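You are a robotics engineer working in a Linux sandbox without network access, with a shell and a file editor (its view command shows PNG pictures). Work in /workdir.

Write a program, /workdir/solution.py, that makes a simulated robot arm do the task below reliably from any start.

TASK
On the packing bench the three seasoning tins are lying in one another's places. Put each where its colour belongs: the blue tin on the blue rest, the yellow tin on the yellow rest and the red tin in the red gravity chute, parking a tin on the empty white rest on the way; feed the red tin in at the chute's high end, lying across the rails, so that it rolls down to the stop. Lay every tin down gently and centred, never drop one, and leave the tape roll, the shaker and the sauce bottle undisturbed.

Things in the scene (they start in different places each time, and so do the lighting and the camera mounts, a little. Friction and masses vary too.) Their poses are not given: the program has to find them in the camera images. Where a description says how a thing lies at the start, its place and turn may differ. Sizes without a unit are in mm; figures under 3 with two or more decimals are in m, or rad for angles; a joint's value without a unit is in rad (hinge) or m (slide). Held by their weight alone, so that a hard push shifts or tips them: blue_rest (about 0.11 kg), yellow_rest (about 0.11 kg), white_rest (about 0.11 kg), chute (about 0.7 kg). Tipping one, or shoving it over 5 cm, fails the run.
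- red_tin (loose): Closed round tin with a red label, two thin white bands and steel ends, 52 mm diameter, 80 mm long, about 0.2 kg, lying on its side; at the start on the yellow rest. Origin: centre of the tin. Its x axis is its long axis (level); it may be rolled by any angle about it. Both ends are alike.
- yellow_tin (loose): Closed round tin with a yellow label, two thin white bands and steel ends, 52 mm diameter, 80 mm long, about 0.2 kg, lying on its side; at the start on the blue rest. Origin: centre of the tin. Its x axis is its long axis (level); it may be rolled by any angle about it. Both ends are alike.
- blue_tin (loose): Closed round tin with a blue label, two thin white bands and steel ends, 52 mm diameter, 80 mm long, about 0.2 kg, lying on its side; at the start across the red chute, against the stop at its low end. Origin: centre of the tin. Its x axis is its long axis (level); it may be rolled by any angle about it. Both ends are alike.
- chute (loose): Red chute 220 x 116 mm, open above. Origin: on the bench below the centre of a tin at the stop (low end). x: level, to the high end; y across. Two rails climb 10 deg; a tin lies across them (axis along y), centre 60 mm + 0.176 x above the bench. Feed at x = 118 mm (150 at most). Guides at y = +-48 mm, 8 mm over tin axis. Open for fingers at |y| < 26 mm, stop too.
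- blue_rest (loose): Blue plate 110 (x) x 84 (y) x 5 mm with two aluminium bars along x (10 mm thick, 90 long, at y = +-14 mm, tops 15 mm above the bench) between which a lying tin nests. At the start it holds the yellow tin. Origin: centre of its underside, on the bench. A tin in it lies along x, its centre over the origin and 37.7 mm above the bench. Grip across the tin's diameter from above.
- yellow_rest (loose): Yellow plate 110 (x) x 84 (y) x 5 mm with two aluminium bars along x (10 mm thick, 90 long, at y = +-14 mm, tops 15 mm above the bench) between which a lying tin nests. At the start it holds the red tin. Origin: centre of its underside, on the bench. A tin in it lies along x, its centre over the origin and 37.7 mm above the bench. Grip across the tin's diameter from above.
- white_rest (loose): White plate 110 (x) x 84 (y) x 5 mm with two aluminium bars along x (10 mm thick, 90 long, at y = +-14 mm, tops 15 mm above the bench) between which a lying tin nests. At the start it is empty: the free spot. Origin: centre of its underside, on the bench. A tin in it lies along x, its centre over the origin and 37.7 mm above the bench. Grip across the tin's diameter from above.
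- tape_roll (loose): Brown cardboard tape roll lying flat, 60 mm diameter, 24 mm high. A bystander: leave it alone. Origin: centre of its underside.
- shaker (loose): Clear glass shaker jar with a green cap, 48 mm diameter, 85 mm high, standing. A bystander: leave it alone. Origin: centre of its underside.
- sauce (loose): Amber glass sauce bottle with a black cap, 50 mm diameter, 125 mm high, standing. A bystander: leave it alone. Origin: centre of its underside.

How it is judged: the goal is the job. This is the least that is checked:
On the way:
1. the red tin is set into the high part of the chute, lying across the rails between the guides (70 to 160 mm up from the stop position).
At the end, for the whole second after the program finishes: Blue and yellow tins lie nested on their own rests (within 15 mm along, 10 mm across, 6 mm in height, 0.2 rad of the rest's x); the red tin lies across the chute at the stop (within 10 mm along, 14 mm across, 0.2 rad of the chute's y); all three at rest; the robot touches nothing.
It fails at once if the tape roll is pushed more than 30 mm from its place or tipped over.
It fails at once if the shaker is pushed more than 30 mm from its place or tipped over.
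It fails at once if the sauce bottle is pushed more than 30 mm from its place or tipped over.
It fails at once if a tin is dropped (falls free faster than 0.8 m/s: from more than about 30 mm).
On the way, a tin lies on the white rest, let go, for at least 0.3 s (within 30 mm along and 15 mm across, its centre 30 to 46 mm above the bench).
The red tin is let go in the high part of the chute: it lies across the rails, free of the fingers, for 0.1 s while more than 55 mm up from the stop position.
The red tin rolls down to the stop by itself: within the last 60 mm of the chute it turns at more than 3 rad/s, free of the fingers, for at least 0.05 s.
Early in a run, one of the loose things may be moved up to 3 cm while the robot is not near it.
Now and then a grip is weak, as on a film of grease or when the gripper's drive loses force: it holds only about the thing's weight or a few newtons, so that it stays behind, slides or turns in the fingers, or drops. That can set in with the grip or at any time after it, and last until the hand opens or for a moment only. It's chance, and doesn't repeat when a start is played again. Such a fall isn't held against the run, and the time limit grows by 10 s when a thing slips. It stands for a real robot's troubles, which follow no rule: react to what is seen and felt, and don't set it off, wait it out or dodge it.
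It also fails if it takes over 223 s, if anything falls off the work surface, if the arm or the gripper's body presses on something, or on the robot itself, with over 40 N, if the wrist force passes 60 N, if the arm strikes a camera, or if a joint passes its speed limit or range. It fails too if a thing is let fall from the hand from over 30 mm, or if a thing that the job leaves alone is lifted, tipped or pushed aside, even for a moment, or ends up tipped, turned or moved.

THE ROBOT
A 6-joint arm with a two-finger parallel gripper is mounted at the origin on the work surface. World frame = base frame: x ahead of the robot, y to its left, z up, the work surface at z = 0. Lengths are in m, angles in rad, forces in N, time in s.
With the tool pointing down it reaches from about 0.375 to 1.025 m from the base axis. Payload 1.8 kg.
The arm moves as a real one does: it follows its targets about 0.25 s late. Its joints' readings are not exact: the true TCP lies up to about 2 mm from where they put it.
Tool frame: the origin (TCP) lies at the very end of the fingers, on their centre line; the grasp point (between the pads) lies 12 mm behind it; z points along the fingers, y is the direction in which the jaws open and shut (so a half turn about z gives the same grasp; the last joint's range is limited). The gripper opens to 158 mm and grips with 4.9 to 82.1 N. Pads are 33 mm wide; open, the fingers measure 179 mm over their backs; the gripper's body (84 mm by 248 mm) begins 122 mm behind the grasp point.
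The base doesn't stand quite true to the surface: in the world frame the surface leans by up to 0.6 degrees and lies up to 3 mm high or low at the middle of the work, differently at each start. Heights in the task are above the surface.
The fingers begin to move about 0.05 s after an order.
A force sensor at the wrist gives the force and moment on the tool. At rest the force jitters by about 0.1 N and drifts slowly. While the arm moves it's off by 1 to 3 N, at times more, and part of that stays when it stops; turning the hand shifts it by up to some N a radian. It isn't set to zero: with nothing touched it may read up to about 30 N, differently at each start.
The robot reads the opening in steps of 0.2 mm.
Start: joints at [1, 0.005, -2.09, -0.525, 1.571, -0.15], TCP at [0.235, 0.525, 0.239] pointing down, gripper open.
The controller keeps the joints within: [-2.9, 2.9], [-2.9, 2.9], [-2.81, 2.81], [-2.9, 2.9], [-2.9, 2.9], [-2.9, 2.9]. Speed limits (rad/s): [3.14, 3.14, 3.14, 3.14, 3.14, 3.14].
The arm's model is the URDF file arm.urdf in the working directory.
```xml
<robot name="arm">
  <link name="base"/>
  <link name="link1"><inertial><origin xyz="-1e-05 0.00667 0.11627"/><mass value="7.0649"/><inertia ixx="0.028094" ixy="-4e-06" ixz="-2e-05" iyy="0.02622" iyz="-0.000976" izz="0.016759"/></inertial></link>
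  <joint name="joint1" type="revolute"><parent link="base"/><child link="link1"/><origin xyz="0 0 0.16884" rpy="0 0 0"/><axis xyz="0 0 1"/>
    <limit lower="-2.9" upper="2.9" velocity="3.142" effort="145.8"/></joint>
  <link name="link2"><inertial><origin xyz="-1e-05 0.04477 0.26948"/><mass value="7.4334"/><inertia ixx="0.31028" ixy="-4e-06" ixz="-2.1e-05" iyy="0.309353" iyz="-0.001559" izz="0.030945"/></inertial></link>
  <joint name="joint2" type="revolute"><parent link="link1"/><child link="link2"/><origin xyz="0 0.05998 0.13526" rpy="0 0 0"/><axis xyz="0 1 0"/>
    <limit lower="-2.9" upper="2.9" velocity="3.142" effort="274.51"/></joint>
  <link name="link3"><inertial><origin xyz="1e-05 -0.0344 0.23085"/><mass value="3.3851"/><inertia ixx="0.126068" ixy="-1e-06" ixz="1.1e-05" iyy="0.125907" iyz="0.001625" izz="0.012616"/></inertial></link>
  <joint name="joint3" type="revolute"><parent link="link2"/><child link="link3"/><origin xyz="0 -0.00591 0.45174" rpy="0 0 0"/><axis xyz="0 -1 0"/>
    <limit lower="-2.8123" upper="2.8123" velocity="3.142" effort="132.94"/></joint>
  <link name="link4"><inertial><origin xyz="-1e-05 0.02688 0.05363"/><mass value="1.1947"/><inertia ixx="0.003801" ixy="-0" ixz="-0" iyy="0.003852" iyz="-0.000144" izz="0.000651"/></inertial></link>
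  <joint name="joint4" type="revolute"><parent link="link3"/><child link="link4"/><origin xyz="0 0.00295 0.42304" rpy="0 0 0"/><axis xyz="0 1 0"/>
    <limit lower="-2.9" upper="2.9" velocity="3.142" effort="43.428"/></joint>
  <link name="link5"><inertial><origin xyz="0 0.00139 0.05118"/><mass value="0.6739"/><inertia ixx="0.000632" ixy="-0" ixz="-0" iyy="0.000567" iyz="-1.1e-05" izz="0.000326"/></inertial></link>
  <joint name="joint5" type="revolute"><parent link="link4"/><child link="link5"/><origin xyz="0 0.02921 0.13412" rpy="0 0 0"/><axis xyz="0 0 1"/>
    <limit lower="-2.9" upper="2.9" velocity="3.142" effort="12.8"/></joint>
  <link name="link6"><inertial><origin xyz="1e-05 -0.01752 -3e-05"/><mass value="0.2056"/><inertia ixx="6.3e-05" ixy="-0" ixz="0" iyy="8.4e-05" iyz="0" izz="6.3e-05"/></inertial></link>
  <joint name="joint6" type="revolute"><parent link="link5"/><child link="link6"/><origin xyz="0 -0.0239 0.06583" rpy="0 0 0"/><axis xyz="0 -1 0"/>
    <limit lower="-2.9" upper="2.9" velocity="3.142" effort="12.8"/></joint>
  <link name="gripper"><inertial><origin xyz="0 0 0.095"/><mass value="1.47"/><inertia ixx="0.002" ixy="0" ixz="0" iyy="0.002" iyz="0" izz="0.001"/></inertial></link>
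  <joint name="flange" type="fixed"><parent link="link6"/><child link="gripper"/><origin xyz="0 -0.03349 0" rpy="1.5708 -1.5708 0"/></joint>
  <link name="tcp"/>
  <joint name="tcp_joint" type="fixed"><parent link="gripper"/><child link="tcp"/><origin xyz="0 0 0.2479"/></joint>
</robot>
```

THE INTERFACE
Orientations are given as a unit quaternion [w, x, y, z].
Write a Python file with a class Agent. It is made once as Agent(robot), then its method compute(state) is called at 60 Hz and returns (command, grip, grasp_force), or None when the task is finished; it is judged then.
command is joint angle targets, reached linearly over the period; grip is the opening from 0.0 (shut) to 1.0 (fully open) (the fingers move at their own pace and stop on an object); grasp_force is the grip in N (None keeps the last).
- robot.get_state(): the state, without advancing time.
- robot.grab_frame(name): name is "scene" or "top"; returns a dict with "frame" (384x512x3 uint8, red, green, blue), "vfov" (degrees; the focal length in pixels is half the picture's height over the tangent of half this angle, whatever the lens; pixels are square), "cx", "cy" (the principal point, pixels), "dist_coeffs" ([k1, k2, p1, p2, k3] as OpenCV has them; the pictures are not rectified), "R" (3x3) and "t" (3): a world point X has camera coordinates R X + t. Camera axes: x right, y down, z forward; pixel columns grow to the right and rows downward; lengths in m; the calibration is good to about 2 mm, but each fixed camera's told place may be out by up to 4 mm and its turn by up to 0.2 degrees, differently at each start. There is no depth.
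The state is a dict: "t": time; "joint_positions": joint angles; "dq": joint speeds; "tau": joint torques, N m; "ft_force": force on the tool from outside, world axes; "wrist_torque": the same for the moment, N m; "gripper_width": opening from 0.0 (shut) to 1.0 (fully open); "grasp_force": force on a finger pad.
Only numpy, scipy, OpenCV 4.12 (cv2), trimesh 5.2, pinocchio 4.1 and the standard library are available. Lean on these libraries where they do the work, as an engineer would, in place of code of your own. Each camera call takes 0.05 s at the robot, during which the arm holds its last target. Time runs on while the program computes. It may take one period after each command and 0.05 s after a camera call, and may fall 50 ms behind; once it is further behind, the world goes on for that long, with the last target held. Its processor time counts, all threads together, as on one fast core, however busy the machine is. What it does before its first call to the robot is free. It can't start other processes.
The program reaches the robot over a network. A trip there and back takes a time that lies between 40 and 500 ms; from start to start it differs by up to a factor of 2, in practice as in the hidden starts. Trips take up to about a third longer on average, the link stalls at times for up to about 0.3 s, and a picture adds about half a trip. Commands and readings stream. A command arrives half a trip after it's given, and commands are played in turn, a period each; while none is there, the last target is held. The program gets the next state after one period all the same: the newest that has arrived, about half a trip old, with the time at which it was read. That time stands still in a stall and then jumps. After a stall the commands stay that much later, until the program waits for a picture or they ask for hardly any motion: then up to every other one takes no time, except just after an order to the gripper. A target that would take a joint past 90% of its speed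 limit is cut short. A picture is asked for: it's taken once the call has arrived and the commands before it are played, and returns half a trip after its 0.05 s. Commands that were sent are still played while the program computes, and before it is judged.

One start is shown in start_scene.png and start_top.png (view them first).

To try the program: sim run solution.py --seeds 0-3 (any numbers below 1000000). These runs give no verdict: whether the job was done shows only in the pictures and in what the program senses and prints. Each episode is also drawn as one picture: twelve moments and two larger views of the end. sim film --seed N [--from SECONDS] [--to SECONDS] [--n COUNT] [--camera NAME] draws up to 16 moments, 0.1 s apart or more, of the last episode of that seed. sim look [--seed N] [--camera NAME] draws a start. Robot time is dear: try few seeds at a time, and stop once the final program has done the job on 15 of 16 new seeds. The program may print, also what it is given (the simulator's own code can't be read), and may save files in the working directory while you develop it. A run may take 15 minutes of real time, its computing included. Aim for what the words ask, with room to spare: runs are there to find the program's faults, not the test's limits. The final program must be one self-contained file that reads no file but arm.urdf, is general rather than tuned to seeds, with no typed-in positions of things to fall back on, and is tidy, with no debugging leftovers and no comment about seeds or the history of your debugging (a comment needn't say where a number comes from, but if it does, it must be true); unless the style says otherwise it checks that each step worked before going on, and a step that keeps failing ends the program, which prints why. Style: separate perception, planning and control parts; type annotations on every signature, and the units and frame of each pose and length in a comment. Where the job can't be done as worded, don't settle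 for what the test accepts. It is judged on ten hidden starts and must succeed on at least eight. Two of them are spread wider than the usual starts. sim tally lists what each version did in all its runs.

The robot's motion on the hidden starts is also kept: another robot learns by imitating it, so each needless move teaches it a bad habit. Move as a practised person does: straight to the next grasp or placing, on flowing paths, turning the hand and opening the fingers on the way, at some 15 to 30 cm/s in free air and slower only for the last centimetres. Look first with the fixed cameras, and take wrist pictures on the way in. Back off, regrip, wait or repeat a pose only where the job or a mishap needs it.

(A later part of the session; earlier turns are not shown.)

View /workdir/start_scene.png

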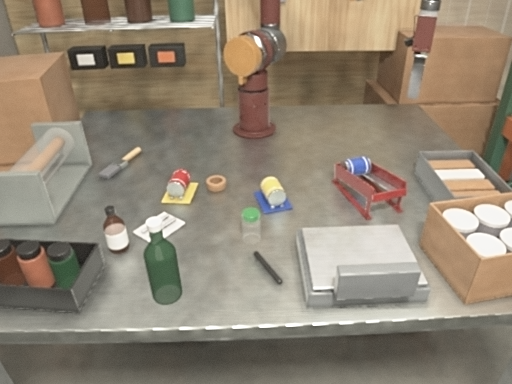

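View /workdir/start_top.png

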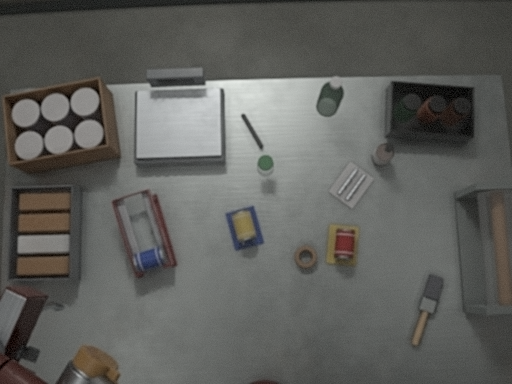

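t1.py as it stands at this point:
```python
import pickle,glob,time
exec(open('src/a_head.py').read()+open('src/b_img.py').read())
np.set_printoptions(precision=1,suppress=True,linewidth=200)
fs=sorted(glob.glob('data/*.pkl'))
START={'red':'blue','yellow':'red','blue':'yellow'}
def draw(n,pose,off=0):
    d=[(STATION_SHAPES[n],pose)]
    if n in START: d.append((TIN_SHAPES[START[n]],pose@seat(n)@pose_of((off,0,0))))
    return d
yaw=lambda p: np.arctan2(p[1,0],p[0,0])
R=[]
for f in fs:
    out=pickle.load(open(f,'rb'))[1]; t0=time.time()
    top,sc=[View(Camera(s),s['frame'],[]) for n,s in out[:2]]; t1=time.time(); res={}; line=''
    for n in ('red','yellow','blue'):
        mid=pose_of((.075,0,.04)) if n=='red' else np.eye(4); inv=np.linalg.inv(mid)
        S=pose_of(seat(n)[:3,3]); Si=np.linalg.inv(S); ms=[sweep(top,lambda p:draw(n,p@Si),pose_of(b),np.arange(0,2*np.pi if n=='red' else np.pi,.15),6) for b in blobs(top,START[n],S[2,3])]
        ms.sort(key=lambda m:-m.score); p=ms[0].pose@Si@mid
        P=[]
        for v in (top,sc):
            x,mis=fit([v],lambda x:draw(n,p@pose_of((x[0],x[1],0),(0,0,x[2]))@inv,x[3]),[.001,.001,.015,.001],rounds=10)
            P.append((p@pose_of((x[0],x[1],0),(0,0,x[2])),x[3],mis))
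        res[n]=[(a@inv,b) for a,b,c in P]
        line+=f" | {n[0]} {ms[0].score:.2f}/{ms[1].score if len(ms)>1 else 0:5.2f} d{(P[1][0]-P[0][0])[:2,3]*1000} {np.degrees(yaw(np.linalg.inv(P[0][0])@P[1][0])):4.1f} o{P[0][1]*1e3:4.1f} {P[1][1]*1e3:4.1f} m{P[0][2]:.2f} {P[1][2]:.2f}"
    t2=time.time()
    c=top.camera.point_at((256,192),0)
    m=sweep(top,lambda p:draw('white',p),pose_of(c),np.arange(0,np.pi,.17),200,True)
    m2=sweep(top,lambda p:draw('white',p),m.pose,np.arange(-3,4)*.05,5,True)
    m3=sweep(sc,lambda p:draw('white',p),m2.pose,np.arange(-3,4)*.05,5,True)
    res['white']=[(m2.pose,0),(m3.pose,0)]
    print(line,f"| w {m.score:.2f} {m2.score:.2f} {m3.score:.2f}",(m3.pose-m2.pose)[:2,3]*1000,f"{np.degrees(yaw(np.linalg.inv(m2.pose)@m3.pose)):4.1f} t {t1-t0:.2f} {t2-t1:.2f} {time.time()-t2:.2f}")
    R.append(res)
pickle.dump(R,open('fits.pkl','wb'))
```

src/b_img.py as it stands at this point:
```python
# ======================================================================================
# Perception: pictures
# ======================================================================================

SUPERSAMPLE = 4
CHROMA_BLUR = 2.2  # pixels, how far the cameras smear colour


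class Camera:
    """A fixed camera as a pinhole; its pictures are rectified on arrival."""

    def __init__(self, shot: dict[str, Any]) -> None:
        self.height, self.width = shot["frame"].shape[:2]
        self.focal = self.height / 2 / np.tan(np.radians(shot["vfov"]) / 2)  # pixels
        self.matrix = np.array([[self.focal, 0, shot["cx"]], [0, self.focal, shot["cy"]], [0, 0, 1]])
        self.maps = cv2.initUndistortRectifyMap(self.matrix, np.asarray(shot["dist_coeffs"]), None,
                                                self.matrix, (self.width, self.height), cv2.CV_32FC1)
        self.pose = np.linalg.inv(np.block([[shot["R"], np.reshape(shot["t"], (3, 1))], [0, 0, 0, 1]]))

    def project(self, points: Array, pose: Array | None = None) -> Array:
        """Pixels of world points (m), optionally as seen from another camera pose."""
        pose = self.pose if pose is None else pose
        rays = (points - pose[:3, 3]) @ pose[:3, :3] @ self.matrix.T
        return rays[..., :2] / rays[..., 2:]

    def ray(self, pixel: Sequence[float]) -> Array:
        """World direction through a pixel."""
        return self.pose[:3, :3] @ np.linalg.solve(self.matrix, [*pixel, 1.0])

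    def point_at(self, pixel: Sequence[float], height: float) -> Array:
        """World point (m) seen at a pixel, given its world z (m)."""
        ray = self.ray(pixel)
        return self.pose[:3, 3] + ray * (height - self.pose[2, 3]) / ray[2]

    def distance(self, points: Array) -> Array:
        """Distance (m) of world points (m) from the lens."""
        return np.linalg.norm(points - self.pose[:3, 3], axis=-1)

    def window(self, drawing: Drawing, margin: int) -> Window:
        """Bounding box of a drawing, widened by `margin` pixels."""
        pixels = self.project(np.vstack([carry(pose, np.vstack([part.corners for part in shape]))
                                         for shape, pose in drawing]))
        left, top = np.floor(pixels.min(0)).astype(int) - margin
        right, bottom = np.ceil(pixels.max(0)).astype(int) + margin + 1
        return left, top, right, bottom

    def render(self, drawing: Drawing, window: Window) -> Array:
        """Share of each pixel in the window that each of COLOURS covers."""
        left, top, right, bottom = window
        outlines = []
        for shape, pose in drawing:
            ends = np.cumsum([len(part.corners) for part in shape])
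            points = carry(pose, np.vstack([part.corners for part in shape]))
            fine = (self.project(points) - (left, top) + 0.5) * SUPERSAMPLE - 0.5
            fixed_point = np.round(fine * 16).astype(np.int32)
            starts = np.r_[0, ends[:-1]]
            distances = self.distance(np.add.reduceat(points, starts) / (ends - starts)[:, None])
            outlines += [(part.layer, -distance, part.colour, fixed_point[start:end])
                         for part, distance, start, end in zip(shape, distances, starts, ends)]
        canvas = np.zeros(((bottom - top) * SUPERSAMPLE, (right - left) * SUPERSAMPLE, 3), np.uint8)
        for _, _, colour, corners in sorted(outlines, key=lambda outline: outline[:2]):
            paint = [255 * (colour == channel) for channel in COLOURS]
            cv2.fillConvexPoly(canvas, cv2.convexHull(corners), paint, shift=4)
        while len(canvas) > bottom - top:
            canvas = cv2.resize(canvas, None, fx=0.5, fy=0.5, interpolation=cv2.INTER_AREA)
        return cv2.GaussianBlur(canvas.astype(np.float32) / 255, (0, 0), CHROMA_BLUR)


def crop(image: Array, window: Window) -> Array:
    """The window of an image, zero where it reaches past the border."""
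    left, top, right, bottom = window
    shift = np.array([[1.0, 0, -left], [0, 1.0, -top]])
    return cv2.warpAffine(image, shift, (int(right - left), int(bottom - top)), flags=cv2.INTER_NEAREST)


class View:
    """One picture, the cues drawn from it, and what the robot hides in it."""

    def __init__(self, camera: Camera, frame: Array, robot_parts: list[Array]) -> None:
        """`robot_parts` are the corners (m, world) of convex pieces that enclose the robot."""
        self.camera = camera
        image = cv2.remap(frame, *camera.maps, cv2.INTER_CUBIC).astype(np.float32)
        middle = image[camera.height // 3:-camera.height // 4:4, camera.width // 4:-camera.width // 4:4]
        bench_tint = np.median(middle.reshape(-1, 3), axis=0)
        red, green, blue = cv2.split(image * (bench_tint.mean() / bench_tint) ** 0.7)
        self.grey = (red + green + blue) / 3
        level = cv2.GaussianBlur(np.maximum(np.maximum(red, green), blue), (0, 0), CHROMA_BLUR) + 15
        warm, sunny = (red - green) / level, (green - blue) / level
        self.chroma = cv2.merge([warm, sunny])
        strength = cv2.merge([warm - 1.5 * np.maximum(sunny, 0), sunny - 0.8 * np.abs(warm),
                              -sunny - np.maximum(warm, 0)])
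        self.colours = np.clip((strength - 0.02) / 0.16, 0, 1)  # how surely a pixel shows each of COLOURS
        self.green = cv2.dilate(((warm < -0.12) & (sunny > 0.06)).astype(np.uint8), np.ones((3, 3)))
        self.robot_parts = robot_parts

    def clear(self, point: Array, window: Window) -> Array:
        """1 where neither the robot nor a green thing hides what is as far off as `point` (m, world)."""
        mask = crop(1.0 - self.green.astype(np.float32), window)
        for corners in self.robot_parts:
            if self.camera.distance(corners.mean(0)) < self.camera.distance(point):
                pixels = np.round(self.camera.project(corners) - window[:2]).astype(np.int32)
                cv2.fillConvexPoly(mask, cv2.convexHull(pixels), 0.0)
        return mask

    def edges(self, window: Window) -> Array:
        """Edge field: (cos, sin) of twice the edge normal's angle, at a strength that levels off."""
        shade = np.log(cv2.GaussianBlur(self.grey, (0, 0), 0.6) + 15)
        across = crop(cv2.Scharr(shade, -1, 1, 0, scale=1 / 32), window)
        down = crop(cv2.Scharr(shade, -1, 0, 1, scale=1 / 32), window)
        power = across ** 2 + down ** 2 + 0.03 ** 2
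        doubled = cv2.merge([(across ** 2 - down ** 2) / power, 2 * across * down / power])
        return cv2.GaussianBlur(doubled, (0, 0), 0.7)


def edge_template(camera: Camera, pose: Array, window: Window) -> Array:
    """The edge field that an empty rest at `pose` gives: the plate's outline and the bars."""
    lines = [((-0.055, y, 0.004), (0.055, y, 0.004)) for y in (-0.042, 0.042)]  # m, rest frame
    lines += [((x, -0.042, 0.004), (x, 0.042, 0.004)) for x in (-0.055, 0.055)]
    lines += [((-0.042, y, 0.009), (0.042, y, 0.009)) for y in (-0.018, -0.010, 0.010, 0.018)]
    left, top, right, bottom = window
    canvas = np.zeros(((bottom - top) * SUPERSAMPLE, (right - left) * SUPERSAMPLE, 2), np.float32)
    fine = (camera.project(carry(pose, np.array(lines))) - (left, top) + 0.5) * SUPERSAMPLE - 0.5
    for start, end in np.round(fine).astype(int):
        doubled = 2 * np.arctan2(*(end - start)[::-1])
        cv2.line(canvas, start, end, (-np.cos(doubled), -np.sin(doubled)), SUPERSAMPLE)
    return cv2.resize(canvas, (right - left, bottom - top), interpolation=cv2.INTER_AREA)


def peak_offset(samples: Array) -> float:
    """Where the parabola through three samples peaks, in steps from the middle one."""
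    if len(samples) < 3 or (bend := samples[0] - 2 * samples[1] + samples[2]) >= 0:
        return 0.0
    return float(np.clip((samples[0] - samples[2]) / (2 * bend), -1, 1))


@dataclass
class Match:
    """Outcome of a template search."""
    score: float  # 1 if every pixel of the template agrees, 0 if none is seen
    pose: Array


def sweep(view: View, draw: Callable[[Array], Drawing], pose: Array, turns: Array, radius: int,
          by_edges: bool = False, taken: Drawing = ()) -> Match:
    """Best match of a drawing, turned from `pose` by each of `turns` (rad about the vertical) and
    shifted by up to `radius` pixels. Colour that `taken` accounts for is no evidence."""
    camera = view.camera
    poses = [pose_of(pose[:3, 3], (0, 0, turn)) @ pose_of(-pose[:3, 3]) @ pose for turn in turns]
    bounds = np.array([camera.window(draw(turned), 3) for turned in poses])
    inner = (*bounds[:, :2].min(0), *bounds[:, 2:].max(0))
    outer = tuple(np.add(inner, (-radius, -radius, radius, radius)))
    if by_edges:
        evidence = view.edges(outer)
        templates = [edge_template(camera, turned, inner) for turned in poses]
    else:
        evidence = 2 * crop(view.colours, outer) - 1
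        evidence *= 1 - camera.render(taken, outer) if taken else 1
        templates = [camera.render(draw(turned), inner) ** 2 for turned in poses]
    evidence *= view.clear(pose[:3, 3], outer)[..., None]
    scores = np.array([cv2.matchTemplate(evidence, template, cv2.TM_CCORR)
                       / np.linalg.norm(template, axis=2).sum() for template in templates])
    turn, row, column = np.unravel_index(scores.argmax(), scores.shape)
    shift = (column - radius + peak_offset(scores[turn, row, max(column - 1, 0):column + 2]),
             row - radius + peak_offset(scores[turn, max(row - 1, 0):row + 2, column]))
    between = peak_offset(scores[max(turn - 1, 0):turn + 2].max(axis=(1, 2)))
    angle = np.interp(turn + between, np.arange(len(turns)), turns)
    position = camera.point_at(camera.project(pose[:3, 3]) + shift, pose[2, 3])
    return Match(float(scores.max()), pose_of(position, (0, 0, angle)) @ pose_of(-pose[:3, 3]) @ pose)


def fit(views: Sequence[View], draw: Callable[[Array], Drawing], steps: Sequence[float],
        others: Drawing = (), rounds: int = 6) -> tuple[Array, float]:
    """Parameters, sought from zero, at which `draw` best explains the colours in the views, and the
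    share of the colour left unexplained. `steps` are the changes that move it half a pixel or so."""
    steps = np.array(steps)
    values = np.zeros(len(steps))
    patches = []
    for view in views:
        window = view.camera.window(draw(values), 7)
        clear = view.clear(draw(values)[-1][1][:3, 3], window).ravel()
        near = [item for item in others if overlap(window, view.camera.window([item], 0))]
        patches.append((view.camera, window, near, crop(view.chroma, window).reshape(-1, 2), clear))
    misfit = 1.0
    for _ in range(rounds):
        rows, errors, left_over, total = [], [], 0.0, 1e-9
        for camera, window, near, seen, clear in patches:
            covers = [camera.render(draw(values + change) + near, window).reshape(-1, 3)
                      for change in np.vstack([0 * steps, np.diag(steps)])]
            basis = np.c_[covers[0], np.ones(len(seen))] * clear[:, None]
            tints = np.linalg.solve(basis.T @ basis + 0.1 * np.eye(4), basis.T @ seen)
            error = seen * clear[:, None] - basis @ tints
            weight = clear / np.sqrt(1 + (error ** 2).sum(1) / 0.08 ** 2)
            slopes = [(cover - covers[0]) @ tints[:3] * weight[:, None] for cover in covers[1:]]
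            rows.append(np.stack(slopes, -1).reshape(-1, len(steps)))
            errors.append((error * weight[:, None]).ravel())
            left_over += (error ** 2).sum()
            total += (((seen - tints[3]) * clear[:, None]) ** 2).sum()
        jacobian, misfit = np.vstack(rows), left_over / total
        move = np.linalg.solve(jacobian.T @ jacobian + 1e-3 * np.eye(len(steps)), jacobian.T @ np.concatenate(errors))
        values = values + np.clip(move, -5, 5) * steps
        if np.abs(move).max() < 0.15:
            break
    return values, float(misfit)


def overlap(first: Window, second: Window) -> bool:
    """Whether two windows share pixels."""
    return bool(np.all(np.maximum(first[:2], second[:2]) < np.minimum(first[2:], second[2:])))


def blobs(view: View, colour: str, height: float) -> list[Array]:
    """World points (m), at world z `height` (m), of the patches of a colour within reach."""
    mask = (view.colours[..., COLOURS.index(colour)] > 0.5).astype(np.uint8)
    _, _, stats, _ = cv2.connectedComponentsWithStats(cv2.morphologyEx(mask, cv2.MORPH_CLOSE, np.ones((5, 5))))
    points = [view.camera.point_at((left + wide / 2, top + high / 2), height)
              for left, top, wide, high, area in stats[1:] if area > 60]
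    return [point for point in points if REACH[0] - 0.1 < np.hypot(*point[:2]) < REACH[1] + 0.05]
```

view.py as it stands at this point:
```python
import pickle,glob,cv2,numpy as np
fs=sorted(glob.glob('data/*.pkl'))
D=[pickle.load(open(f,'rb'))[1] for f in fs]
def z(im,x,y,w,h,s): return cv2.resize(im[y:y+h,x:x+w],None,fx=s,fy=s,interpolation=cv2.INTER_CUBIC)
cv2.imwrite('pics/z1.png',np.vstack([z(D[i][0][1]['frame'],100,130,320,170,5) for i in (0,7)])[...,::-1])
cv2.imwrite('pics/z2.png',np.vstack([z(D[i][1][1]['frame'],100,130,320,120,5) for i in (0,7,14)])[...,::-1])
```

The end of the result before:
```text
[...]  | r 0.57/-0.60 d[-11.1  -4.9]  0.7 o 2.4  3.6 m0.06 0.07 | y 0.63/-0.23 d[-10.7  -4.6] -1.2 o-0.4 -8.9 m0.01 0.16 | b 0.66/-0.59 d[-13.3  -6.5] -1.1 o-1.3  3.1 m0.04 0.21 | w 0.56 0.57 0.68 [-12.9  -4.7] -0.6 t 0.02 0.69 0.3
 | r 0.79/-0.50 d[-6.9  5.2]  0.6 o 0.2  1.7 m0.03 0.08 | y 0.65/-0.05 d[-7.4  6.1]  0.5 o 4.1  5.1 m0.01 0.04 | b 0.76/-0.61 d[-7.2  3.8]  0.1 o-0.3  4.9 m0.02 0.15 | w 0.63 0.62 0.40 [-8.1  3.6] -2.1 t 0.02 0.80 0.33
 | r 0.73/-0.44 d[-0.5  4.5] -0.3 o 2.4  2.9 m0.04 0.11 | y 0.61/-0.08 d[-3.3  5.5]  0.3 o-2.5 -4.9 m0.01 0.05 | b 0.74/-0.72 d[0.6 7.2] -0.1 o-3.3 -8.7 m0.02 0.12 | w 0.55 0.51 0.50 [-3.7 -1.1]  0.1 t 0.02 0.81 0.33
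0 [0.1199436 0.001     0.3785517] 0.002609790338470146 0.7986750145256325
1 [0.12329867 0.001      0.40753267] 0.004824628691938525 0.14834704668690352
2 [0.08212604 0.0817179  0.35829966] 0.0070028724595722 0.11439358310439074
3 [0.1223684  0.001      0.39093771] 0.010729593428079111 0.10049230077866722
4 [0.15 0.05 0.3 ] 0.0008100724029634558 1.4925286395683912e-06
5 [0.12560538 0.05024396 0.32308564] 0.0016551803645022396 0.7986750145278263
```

```bash
cd /workdir; python - <<'E'
s=open('src/b_img.py').read()
s=s.replace("""        self.colours = np.clip((strength - 0.05) / 0.2, 0, 1)""","XX")
a=s.index("        self.colours = np.clip("); b=s.index("        self.green")
s=s[:a]+"""        if camera.full_colour is None:
            camera.full_colour = np.maximum(np.percentile(strength[::2, ::2], 99.9, axis=(0, 1)), 0.12)
        self.colours = np.maximum(strength / camera.full_colour, 0).astype(np.float32)  # about 1 on a label
"""+s[b:]
s=s.replace("""[0, 0, 0, 1]]))

    def project""","""[0, 0, 0, 1]]))
        self.full_colour: Array | None = None  # strength of each of COLOURS in this light

    def project""")
s=s.replace("evidence = 2 * crop(view.colours, outer) - 1","evidence = np.minimum(4 * crop(view.colours, outer) - 1, 1)")
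a=s.index("def fit("); b=s.index("def overlap")
s=s[:a]+'''def fit(views: Sequence[View], draw: Callable[[Array], Drawing], steps: Sequence[float],
        others: Drawing = (), rounds: int = 8) -> tuple[Array, float]:
    """Parameters, sought from zero, at which `draw` best explains the colours in the views, and the
    share of the colour left unexplained. `steps` are changes that move it about half a pixel."""
    steps = np.array(steps)
    values = np.zeros(len(steps))
    first = draw(values)
    patches = []
    for view in views:
        window = view.camera.window(first, 7)
        near = [item for item in others if overlap(window, view.camera.window([item], 0))]
        clear = view.clear(first[0][1][:3, 3], window).ravel()
        patches.append((view.camera, window, near, crop(view.chroma, window).reshape(-1, 2), clear))
    misfit = 1.0
    for _ in range(rounds):
        normal, gradient = 0.002 * np.eye(len(steps)), -0.002 * values / steps  # a weak pull to zero
        left_over, total = 0.0, 1e-9
        for camera, window, near, seen, clear in patches:
            covers = [camera.render(draw(values + change) + near, window).reshape(-1, 3)
                      for change in np.vstack([0 * steps, np.diag(steps)])]
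            basis = np.c_[covers[0], np.ones(len(seen))] * clear[:, None]
            tints = np.linalg.solve(basis.T @ basis + 0.1 * np.eye(4), basis.T @ seen)
            error = seen * clear[:, None] - basis @ tints
            weight = (clear / np.sqrt(1 + (error ** 2).sum(1) / 0.08 ** 2))[:, None]
            jacobian = np.array([((cover - covers[0]) @ tints[:3] * weight).ravel() for cover in covers[1:]])
            normal += jacobian @ jacobian.T
            gradient += jacobian @ (error * weight).ravel()
            left_over += (error ** 2).sum()
            total += (((seen - tints[3]) * clear[:, None]) ** 2).sum()
        move, misfit = np.linalg.solve(normal, gradient), left_over / total
        values = values + np.clip(move, -5, 5) * steps
        if np.abs(move).max() < 0.3:
            break
    return values, float(misfit)


def presence(view: View, colour: str, pose: Array, others: Drawing) -> float:
    """How much of the colour that a tin at `pose` would add to `others` is seen: near 1 if it is there."""
    tin, channel = [(TIN_SHAPES[colour], pose)], COLOURS.index(colour)
    window = view.camera.window(tin, 7)
    without, with_tin = (view.camera.render(drawing, window)[..., channel].ravel()
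                         for drawing in (others, others + tin))
    basis = np.c_[with_tin - without, without, np.ones(len(without))] * view.clear(pose[:3, 3], window).reshape(-1, 1)
    seen = crop(view.colours, window)[..., channel].ravel()
    return float(np.linalg.solve(basis.T @ basis + np.eye(3), basis.T @ seen)[0])


'''+s[b:]
a=s.index("def blobs(")
s=s[:a]+'''def blobs(view: View, colour: str, height: float, taken: Drawing = ()) -> list[Array]:
    """World points (m), at world z `height` (m), of the patches of a colour that lie about within
    reach, leaving out what `taken` accounts for."""
    camera, channel = view.camera, COLOURS.index(colour)
    surplus = view.colours[..., channel]
    if taken:
        surplus = surplus - camera.render(taken, (0, 0, camera.width, camera.height))[..., channel]
    _, _, stats, centres = cv2.connectedComponentsWithStats((surplus > 0.4).astype(np.uint8))
    points = [camera.point_at(centre, height) for centre, area in zip(centres[1:], stats[1:, 4]) if area > 40]
    return [point for point in points if REACH[0] - 0.15 < np.hypot(*point[:2]) < REACH[1] + 0.05]


'''
s=s.replace('''    def edges(self''','''    def visible(self, drawing: Drawing) -> float:
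        """Share of a drawing's bounding box that is not hidden."""
        return float(self.clear(drawing[0][1][:3, 3], self.camera.window(drawing, 0)).mean())

    def edges(self''')
open('src/b_img.py','w').write(s)
E
cat > src/c_world.py <<'E'
# ======================================================================================
# Perception: what lies where
# ======================================================================================

START_TINS = {CHUTE: "blue", "yellow": "red", "blue": "yellow"}  # station: the tin it starts with
NUDGE_PIXELS = 15  # how far around its last place a station is sought


def slid(pose: Array, x: float, y: float = 0.0, turn: float = 0.0) -> Array:
    """A pose moved along its own x and y (m) and turned about its own z (rad)."""
    return pose @ pose_of((x, y, 0), (0, 0, turn))


def gap(first: Array, second: Array) -> float:
    """Distance (m) between the origins of two poses."""
    return float(np.linalg.norm(first[:3, 3] - second[:3, 3]))


@dataclass
class Tin:
    """What is known of a tin. With neither a station nor a loose pose it is held, or lost."""
    station: str | None = None
    offset: float = 0.0         # m from the seat, along its own axis
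    loose: Array | None = None  # its pose when it lies outside the stations
    confirmed: bool = True      # seen from above since it was last put down


class World:
    """Poses of the bench, the stations and the tins, kept up to date from pictures."""

    def __init__(self, top: View, scene: View) -> None:
        self.top_camera = top.camera
        self.bench = np.eye(4)  # origin on the surface, z along its normal
        self.tins = {colour: Tin(station) for station, colour in START_TINS.items()}
        self.stations = {name: self._find_loaded(top, name) for name in START_TINS}
        self.stations[SPARE] = self._find_spare(top)
        for name in START_TINS:
            self._refine(top, name)
        self.in_side_view = self._align(top, scene)  # stations that the scene camera shows well
        for name in self.stations:
            self._refine(top, name)

    def tin_in(self, station: str) -> str | None:
        """Colour of the tin that lies in a station."""
        return next((colour for colour, tin in self.tins.items() if tin.station == station), None)

    def tin_pose(self, colour: str) -> Array | None:
        """Pose of a tin, unless it is held or lost."""
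        tin = self.tins[colour]
        return slid(self.stations[tin.station] @ seat(tin.station), tin.offset) if tin.station else tin.loose

    def height(self, pose: Array) -> float:
        """Height (m) of a pose's origin above the bench."""
        return float((pose[:3, 3] - self.bench[:3, 3]) @ self.bench[:3, 2])

    def drawing(self, station: str, pose: Array | None = None, slide: float = 0.0) -> Drawing:
        """A station with its tin, optionally at another pose and with the tin slid along (m)."""
        pose = self.stations[station] if pose is None else pose
        drawing = [(STATION_SHAPES[station], pose)]
        if colour := self.tin_in(station):
            drawing.append((TIN_SHAPES[colour], slid(pose @ seat(station), self.tins[colour].offset + slide)))
        return drawing

    def things(self, but_station: str | None = None, but_tin: str | None = None) -> Drawing:
        """Everything whose pose is known, but for a station with its tin, or a tin."""
        left_out = (but_tin, but_station and self.tin_in(but_station))
        return ([(STATION_SHAPES[name], pose) for name, pose in self.stations.items() if name != but_station]
                + [(TIN_SHAPES[colour], pose) for colour in COLOURS
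                   if colour not in left_out and (pose := self.tin_pose(colour)) is not None])

    def update(self, view: View, station: str) -> None:
        """Follow a station and its tin if the view shows them; a tin that is gone becomes lost."""
        from_above = view.camera is self.top_camera
        if view.visible(self.drawing(station)) < 0.6 or not (from_above or station in self.in_side_view):
            return
        old = self.stations[station]
        found = self._match(view, station, np.linspace(-0.2, 0.2, 5), NUDGE_PIXELS)
        moved = (gap(found.pose, old) > 0.005 and found.score > 0.4
                 and found.score > self._match(view, station, np.zeros(1), 1).score + 0.05)
        print(f"DBG update {station} top={from_above} score {found.score:.2f} shift {(found.pose-old)[:2,3]*1000} moved={moved}")
        if moved:
            self.stations[station] = found.pose
        if moved or from_above:
            self._refine(view, station)
            print(f"DBG   refined {(self.stations[station]-old)[:2,3]*1000}")
        if colour := self.tin_in(station):
            seen = presence(view, colour, self.tin_pose(colour), self.things(but_tin=colour))
            print(f"DBG   {colour} presence {seen:.2f} offset {self.tins[colour].offset*1000:.1f}")
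            if seen < 0.2:
                self.tins[colour] = Tin()
            elif from_above:
                self.tins[colour].confirmed = True

    def held_pose(self, view: View, colour: str, hand: Array, expected: Array) -> Array:
        """Pose of the held tin, given the hand's pose and where the tin should be. The view from the
        side shows how it is shifted across the line of sight, and how it sank or tilted."""
        sight = expected[:3, 3] - view.camera.pose[:3, 3]
        across = np.cross(sight, (0, 0, 1)) / np.hypot(*sight[:2])

        def shifted(values: Array) -> Array:
            return pose_of(values[0] * across + (0, 0, values[1])) @ expected @ pose_of(rotvec=(0, values[2], 0))

        values, misfit = fit([view], lambda values: [(TIN_SHAPES[colour], shifted(values))], (0.001, 0.001, 0.03),
                             self.things() + [(finger_shape(2 * TIN_RADIUS), hand)], rounds=12)
        print(f"DBG held {colour} {values*1000} misfit {misfit:.2f}")
        if misfit > 0.4:
            return expected
        return shifted(values * (np.abs(values) > (0, 0.005, 0.12)))  # small sinks and tilts are noise

    def find_tin(self, top: View, scene: View, colour: str) -> Tin:
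        """Seek a tin everywhere: in the free stations, and lying or standing elsewhere."""
        others, shape = self.things(but_tin=colour), TIN_SHAPES[colour]
        level = self.bench[2, 3] + TIN_RADIUS
        free = [name for name in self.stations if self.tin_in(name) in (None, colour)]
        guesses = [self.stations[name] @ seat(name) for name in free]
        for point in blobs(top, colour, level, others):
            match = sweep(top, lambda pose: [(shape, pose)], pose_of(point), np.arange(0, np.pi, 0.2), 10, taken=others)
            guesses += [match.pose] * (match.score > 0.2)
        for point in blobs(scene, colour, self.bench[2, 3] + TIN_LENGTH / 2, others):
            guesses.append(pose_of(point, (0, np.pi / 2, 0)))
        best, best_score = None, 0.4
        for guess in guesses:
            if top.visible([(shape, guess)]) < 0.7 or max(presence(view, colour, guess, others)
                                                          for view in (top, scene)) < 0.25:
                continue

            def moved(values: Array, guess: Array = guess) -> Array:
                return pose_of(values[:3]) @ guess @ pose_of(rotvec=(0, *values[3:]))

            values, misfit = fit([top, scene], lambda values: [(shape, moved(values))],
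                                 (0.001, 0.001, 0.001, 0.03, 0.03), others, rounds=12)
            pose = moved(values)
            score = min(presence(top, colour, pose, others), 1.0) * (1 - misfit)
            print(f"DBG find {colour} {pose[:3,3]*1000} axis {pose[:3,0]} misfit {misfit:.2f} score {score:.2f}")
            if score > best_score and TIN_RADIUS - 0.010 < self.height(pose) < TALLEST_THING + TIN_RADIUS:
                best, best_score = pose, score
        if best is None:
            return Tin()
        for name in free:
            local = np.linalg.inv(self.stations[name] @ seat(name)) @ best
            if np.all(np.abs(local[:3, 3]) < (0.025, 0.007, 0.007)) and abs(local[0, 0]) > np.cos(0.2):
                return Tin(name, local[0, 3])
        return Tin(loose=best)

    def _find_loaded(self, view: View, station: str) -> Array:
        """Pose of a station, sought at each patch that has the colour of its tin."""
        to_seat = pose_of(seat(station)[:3, 3])
        turns = np.arange(0, 2 * np.pi if station == CHUTE else np.pi, 0.15)
        matches = [sweep(view, lambda pose: self.drawing(station, pose @ np.linalg.inv(to_seat)), pose_of(point), turns, 6)
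                   for point in blobs(view, START_TINS[station], to_seat[2, 3])]
        best = max(matches, key=lambda match: match.score, default=None)
        print(f"DBG find {station} {[round(m.score,2) for m in matches]}")
        if best is None or best.score < 0.2:
            raise JobError(f"the {station} station with its tin is not in the top picture")
        return best.pose @ np.linalg.inv(to_seat)

    def _find_spare(self, view: View) -> Array:
        """Pose of the empty white rest, sought by its edges all over the picture."""
        camera = view.camera
        middle = pose_of(camera.point_at((camera.width / 2, camera.height / 2), 0.0))
        match = sweep(view, lambda pose: self.drawing(SPARE, pose), middle, np.arange(0, np.pi, 0.17),
                      camera.width * 2 // 5, by_edges=True)
        print(f"DBG find white {match.score:.2f}")
        if match.score < 0.3:
            raise JobError("the white rest is not in the top picture")
        return match.pose

    def _match(self, view: View, station: str, turns: Array, radius: int) -> Match:
        """Template search around a station's last pose."""
        by_edges = station == SPARE and not self.tin_in(SPARE)
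        return sweep(view, lambda pose: self.drawing(station, pose), self.stations[station], turns, radius, by_edges)

    def _measure(self, view: View, station: str) -> tuple[Array, float, float]:
        """A station's pose in one view, how far its tin has slid (m), and the misfit (0 to 1)."""
        pose = self.stations[station]
        if station == SPARE and not self.tin_in(SPARE):
            match = self._match(view, station, np.linspace(-0.15, 0.15, 7), 6)
            return match.pose, 0.0, (1 - match.score) / 2
        values, misfit = fit([view], lambda values: self.drawing(station, slid(pose, *values[:3]), values[3]),
                             (0.001, 0.001, 0.01, 0.001), self.things(but_station=station))
        if station == SPARE:  # only the tin has colour, so the rest keeps its place along the bars
            return slid(pose, 0, values[1]), values[0] + values[3], misfit
        return slid(pose, *values[:3]), values[3], misfit

    def _refine(self, view: View, station: str) -> None:
        """Take over a station's measured pose if the fit is good."""
        pose, slide, misfit = self._measure(view, station)
        if misfit < 0.35:
            self.stations[station] = pose
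            if colour := self.tin_in(station):
                self.tins[colour].offset += slide

    def _align(self, top: View, scene: View) -> set[str]:
        """Correct both cameras and the bench, within their stated errors, so that the two views agree
        on the stations. Returns the stations that the scene camera shows well."""
        names = list(self.stations)
        middles = {name: np.array((0.07, 0, 0.045) if name == CHUTE else (0, 0, 0.01)) for name in names}  # m
        points = np.array([carry(self.stations[name], middles[name]) for name in names])
        sides = [self._measure(scene, name) for name in names]
        side_points = np.array([carry(side[0], middles[name]) for name, side in zip(names, sides)])
        good = np.array([side[2] < 0.25 and scene.visible(self.drawing(name)) > 0.8 for name, side in zip(names, sides)])
        cameras = (top.camera, scene.camera)
        pixels = (top.camera.project(points), scene.camera.project(side_points))
        weights = (np.full((len(names), 1), 1 / 0.4), good[:, None] / 0.6)  # 1 / pixel
        spreads = np.r_[np.tile(np.repeat((0.0023, 0.0018), 3), 2), 0.0017, 0.005, 0.005]  # m and rad
        centre = np.r_[points[:, :2].mean(0), 0]

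        def corrected(unknowns: Array) -> tuple[list[Array], Array, Array]:
            errors = unknowns[:15] * spreads
            mounts = [camera.pose @ pose_of(error[:3], error[3:]) for camera, error in zip(cameras, errors[:12].reshape(2, 6))]
            bench = pose_of(centre + (0, 0, errors[12]), (*errors[13:], 0)) @ pose_of(-centre)
            return mounts, bench, np.c_[unknowns[15:].reshape(-1, 2) * 0.005, np.zeros(len(names))]

        def residuals(unknowns: Array) -> Array:
            mounts, bench, shifts = corrected(unknowns)
            misses = [(camera.project(carry(bench, points + shifts), mount) - seen) * weight
                      for camera, mount, seen, weight in zip(cameras, mounts, pixels, weights)]
            return np.r_[np.ravel(misses), unknowns[:15]]

        solution = least_squares(residuals, np.zeros(15 + 2 * len(names)), loss="soft_l1", f_scale=2.0, xtol=1e-3)
        (top.camera.pose, scene.camera.pose), bench, shifts = corrected(solution.x)
        print("DBG align", good, shifts[:,:2].ravel()*1000, solution.x[12:15]*spreads[12:]*1000, np.abs(solution.fun).max())
        self.bench = bench @ pose_of(centre)
        for name, shift in zip(names, shifts):
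            self.stations[name] = bench @ pose_of(shift) @ self.stations[name]
        return {name for name, shown in zip(names, good) if shown}


E
cat > t4.py <<'E'
import pickle,glob,time
exec(''.join(open(f'src/{n}.py').read() for n in ('a_head','b_img','c_world')))
np.set_printoptions(precision=1,suppress=True,linewidth=200)
for f in sorted(glob.glob('data/*.pkl')):
    out=pickle.load(open(f,'rb'))[1]; t0=time.time()
    top,sc=[View(Camera(s),s['frame'],[]) for n,s in out[:2]]
    w=World(top,sc); t1=time.time()
    for n in w.stations: w.update(sc,n)
    print(f,t1-t0,time.time()-t1)
E
OMP_NUM_THREADS=1 python t4.py > o.txt; head -42 o.txt; grep -E "align|True$" o.txt; grep presence o.txt | awk '{print $4}' | sort -n | head -8 | xargs;  grep "find" o.txt | cut -c10- | xargs -n 40
```

```text
DBG find red [-0.48, 0.68]
DBG find yellow [-0.23, 0.83, -0.51, -0.41, -0.2, -0.34, -0.09]
DBG find blue [-0.47, 0.82]
DBG find white 0.52
DBG align [ True  True  True  True] [ 2.3 -4.6  2.2 -4.7  2.  -4.5  2.9 -5.9] [-0.7  0.6  2.1] 1.1476365950698646
DBG update red top=False score 0.81 shift [ 0.7 -0.4] moved=False
DBG   blue presence 1.14 offset -2.4
DBG update yellow top=False score 0.94 shift [1.8 1.4] moved=False
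DBG   red presence 1.47 offset -0.1
DBG update blue top=False score 0.90 shift [-1.1 -0.2] moved=False
DBG   yellow presence 1.11 offset 1.1
DBG update white top=False score 0.70 shift [ 1.5 -1.6] moved=False
data/c00.pkl 1.2381126880645752 0.0441286563873291
DBG find red [-0.24, 0.77]
DBG find yellow [-0.67, -0.44, 0.84, -0.28, -0.33, -0.18]
DBG find blue [0.83, -0.64]
DBG find white 0.54
DBG align [ True  True  True  True] [-4.5 -0.7 -4.  -1.  -4.3 -0.4 -4.  -0. ] [1.5 3.3 0.4] 1.5266774371190754
DBG update red top=False score 0.86 shift [-5.3  1.6] moved=False
DBG   blue presence 0.98 offset 0.2
DBG update yellow top=False score 0.93 shift [-4.  -0.7] moved=False
DBG   red presence 1.43 offset 0.7
DBG update blue top=False score 0.91 shift [-2.  -0.4] moved=False
DBG   yellow presence 1.17 offset -2.6
DBG update white top=False score 0.69 shift [-0.4 -0.2] moved=False
data/c01.pkl 1.1205103397369385 0.04921698570251465
DBG find red [-0.32, 0.83]
DBG find yellow [-0.61, -0.33, 0.84, -0.34, -0.31, -0.01, -0.13]
DBG find blue [-0.24, 0.8]
DBG find white 0.65
DBG align [ True  True  True  True] [-3.1  0.9 -2.1  2.3 -2.1  1.7 -2.3  1.2] [0.3 5.3 0. ] 1.0586844977793655
DBG update red top=False score 0.90 shift [-3.6  0.3] moved=False
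DBG   blue presence 1.08 offset 0.4
DBG update yellow top=False score 0.92 shift [0.9 2. ] moved=False
DBG   red presence 1.17 offset -3.5
DBG update blue top=False score 0.93 shift [0.8 0.5] moved=False
DBG   yellow presence 1.21 offset 0.0
DBG update white top=False score 0.76 shift [ 0.9 -1.5] moved=False
data/d7792327929670.pkl 1.1015214920043945 0.045105934143066406
DBG find red [-0.18, 0.81]
DBG find yellow [0.82, -0.37, -0.6, -0.23, -0.73, 0.0, -0.03]
DBG find blue [-0.39, 0.8, -0.17]
DBG align [ True  True  True  True] [ 2.3 -4.6  2.2 -4.7  2.  -4.5  2.9 -5.9] [-0.7  0.6  2.1] 1.1476365950698646
DBG align [ True  True  True  True] [-4.5 -0.7 -4.  -1.  -4.3 -0.4 -4.  -0. ] [1.5 3.3 0.4] 1.5266774371190754
DBG align [ True  True  True  True] [-3.1  0.9 -2.1  2.3 -2.1  1.7 -2.3  1.2] [0.3 5.3 0. ] 1.0586844977793655
DBG align [ True  True  True  True] [-0.3  1.4 -0.6  1.5 -1.   2.4 -0.3  1.2] [-0.4 -2.4 -0.1] 0.8698813889385567
DBG align [ True  True  True False] [-0.1  0.8  0.6 -0.6 -0.1  0.3  0.2  0.2] [0.7 3.  0.1] 0.9018566429618293
DBG align [ True  True False  True] [-0.1 -1.   0.4 -1.1  0.7 -1.2  0.9 -1.6] [ 0.1  5.  -0.2] 1.0022734716080828
DBG align [ True  True  True False] [0.  0.9 0.1 0.8 0.3 0.4 0.1 0.7] [0.2 1.4 0.4] 0.2835699450396116
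DBG align [ True False  True  True] [-3.  -0.5 -2.8  0.3 -2.9  0.1 -2.9  0.8] [0.6 0.5 0.2] 0.5840653459262779
DBG align [ True  True  True  True] [ 0.1  0.6 -0.   1.  -0.1  1.1  0.3  1.3] [-0.2 -1.9  0.7] 0.6514155636673991
DBG align [ True  True  True  True] [-1.8  1.8 -1.5  1.9 -1.   1.6 -1.6  1.8] [ 0.5  4.6 -1. ] 0.9282247439460948
DBG align [ True  True  True  True] [-0.7  1.5  0.   1.4 -0.   1.8 -0.2  1.5] [ 0.1  3.3 -0.1] 0.997451451625769
DBG align [ True  True False  True] [ 0.2 -0.4 -0.  -0.5  0.2 -0.2  0.5  0.3] [-0.4  0.7  0.8] 0.7866103564346361
DBG align [ True  True  True False] [ 0.4 -1.3  0.2 -1.1  0.1 -1.2  0.1 -1.2] [-0.3 -1.2 -0.5] 0.3397909276877916
DBG align [ True  True False False] [-2.8 -0.6 -2.2  0.6 -2.4 -0.1 -2.4 -0.1] [0.4 2.5 0.2] 0.572650839420703
DBG align [ True  True  True  True] [-0.9 -1.4 -0.8 -0.7 -0.6 -0.7 -0.4 -0.5] [-0.1  0.4 -0.6] 0.7474799918629553
DBG align [ True  True  True  True] [ 1.4 -1.4  1.7 -1.1  2.4 -1.1  2.7 -2.3] [-0.5  5.   0.6] 0.9996508760291986
DBG align [ True  True  True  True] [-1.  -2.  -0.5 -2.4 -0.8 -1.9 -1.2 -1.9] [ 0.5  3.  -1. ] 0.5980671816966275
DBG align [ True  True  True  True] [-0.8  4.1 -0.8  4.7 -0.6  4.4 -0.9  4.7] [-0.1 -0.2 -0.2] 0.9366281581558524
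DBG align [ True  True  True False] [0.7 1.2 0.2 0.2 0.6 0.8 0.4 0.7] [ 0. -0. -1.] 0.6351700874746296
DBG align [ True  True  True False] [ 2.2 -2.6  2.6 -3.2  2.7 -4.   2.5 -3.5] [-0.5  2.8 -0.7] 0.7623462793020982
DBG align [ True  True False  True] [-0.8  0.4 -1.5  1.5 -1.3  0.7 -1.2  0.2] [ 0.1 -3.   0.4] 0.7858725426985321
DBG align [ True False  True False] [-3.2 -3.5 -3.3 -2.7 -3.2 -2.6 -3.2 -2.8] [ 0.9 -0.2  0.6] 0.7571305924478386
DBG align [ True  True  True False] [-1.8  2.5 -2.   3.2 -1.6  2.8 -1.9  2.9] [ 0.6  0.1 -0.1] 0.5977183882550017
DBG align [ True  True  True  True] [-2.7  1.2 -3.4  1.3 -3.5  1.8 -4.5 -1.8] [-0.   1.8 -1.1] 1.6307238624181273
0.83 0.87 0.88 0.88 0.88 0.91 0.96 0.97
red [-0.48, 0.68] yellow [-0.23, 0.83, -0.51, -0.41, -0.2, -0.34, -0.09] blue [-0.47, 0.82] white 0.52 red [-0.24, 0.77] yellow [-0.67, -0.44, 0.84, -0.28, -0.33, -0.18] blue [0.83, -0.64] white 0.54 red [-0.32, 0.83] yellow [-0.61, -0.33, 0.84, -0.34, -0.31,
-0.01, -0.13] blue [-0.24, 0.8] white 0.65 red [-0.18, 0.81] yellow [0.82, -0.37, -0.6, -0.23, -0.73, 0.0, -0.03] blue [-0.39, 0.8, -0.17] white 0.54 red [-0.24, 0.87] yellow [-0.57, -0.27, 0.8, -0.68, -0.13, -0.01, -0.12] blue [-0.38, 0.76, -0.24, -0.36]
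white 0.56 red [-0.04, 0.72] yellow [-0.52, 0.8, -0.13, -0.02] blue [0.83, -0.44, -0.38, -0.28] white 0.78 red [-0.35, 0.82] yellow [-0.22, -0.58, -0.31, -0.73, 0.79, -0.19, -0.19] blue [0.78, -0.53, -0.23, -0.26] white 0.56 red [-0.31, 0.77] yellow [-0.19,
-0.39, -0.64, 0.8, -0.19, -0.11] blue [0.77, -0.4, -0.48, -0.32] white 0.75 red [-0.37, 0.82] yellow [-0.47, -0.68, -0.7, 0.78, -0.21, -0.12] blue [0.77, -0.46] white 0.68 red [0.79, -0.31] yellow [-0.17, -0.68, -0.44, 0.82, -0.74, -0.17, -0.32, 0.03, -0.09]
blue [-0.54, 0.84] white 0.58 red [-0.62, -0.28, 0.76] yellow [-0.18, -0.7, -0.49, 0.81, -0.29, -0.28, 0.0, -0.1] blue [0.81, -0.47] white 0.61 red [-0.3, 0.92, -0.65] yellow [-0.19, -0.55, -0.31, 0.82, -0.25, -0.18] blue [-0.65, 0.77] white 0.65 red
[-0.34, 0.88] yellow [-0.27, -0.39, -0.26, 0.78, -0.7, -0.13, -0.04, -0.19] blue [0.79, -0.41] white 0.56 red [-0.42, 0.6] yellow [-0.24, 0.82, -0.46, -0.32, -0.06] blue [-0.46, 0.72] white 0.62 red [-0.37, 0.8] yellow [-0.25, -0.41, -0.61, 0.79, -0.67, -0.18,
-0.05, -0.1] blue [-0.39, 0.76, -0.34, -0.33] white 0.55 red [-0.58, -0.46, 0.92] yellow [-0.31, -0.41, -0.27, 0.81, -0.7, -0.09, 0.03, -0.02] blue [0.64, -0.66] white 0.69 red [-0.59, 0.91] yellow [-0.23, -0.5, -0.3, 0.72, -0.03, -0.71, -0.13] blue [0.75,
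-0.5, -0.19] white 0.63 red [0.89, -0.62] yellow [-0.24, -0.47, -0.27, 0.79, -0.69, -0.07] blue [-0.51, 0.81] white 0.64 red [-0.32, 0.86] yellow [-0.11, 0.82, -0.56, -0.33, -0.2, -0.34, 0.05, 0.02] blue [-0.56, 0.76] white 0.47 red [0.75, -0.34] yellow
[-0.2, -0.71, -0.7, -0.54, 0.82, -0.19] blue [-0.5, 0.79] white 0.55 red [-0.37, 0.88] yellow [-0.21, -0.63, -0.42, 0.64, -0.67, -0.11, -0.04, -0.12] blue [0.78, -0.64, -0.43, -0.28, -0.39] white 0.56 red [-0.22, 0.71, -0.64] yellow [-0.01, 0.82, -0.45, -0.7,
-0.28, -0.26, -0.16] blue [-0.36, 0.8, -0.22, -0.23] white 0.56 red [0.83, -0.32] yellow [-0.21, -0.66, -0.44, 0.78, -0.69, -0.17, 0.0, -0.01] blue [-0.62, 0.81, -0.33, -0.33] white 0.63 red [-0.3, 0.74] yellow [-0.23, -0.43, -0.67, 0.77, -0.76, -0.19, -0.07]
blue [0.81, -0.54] white 0.55
```

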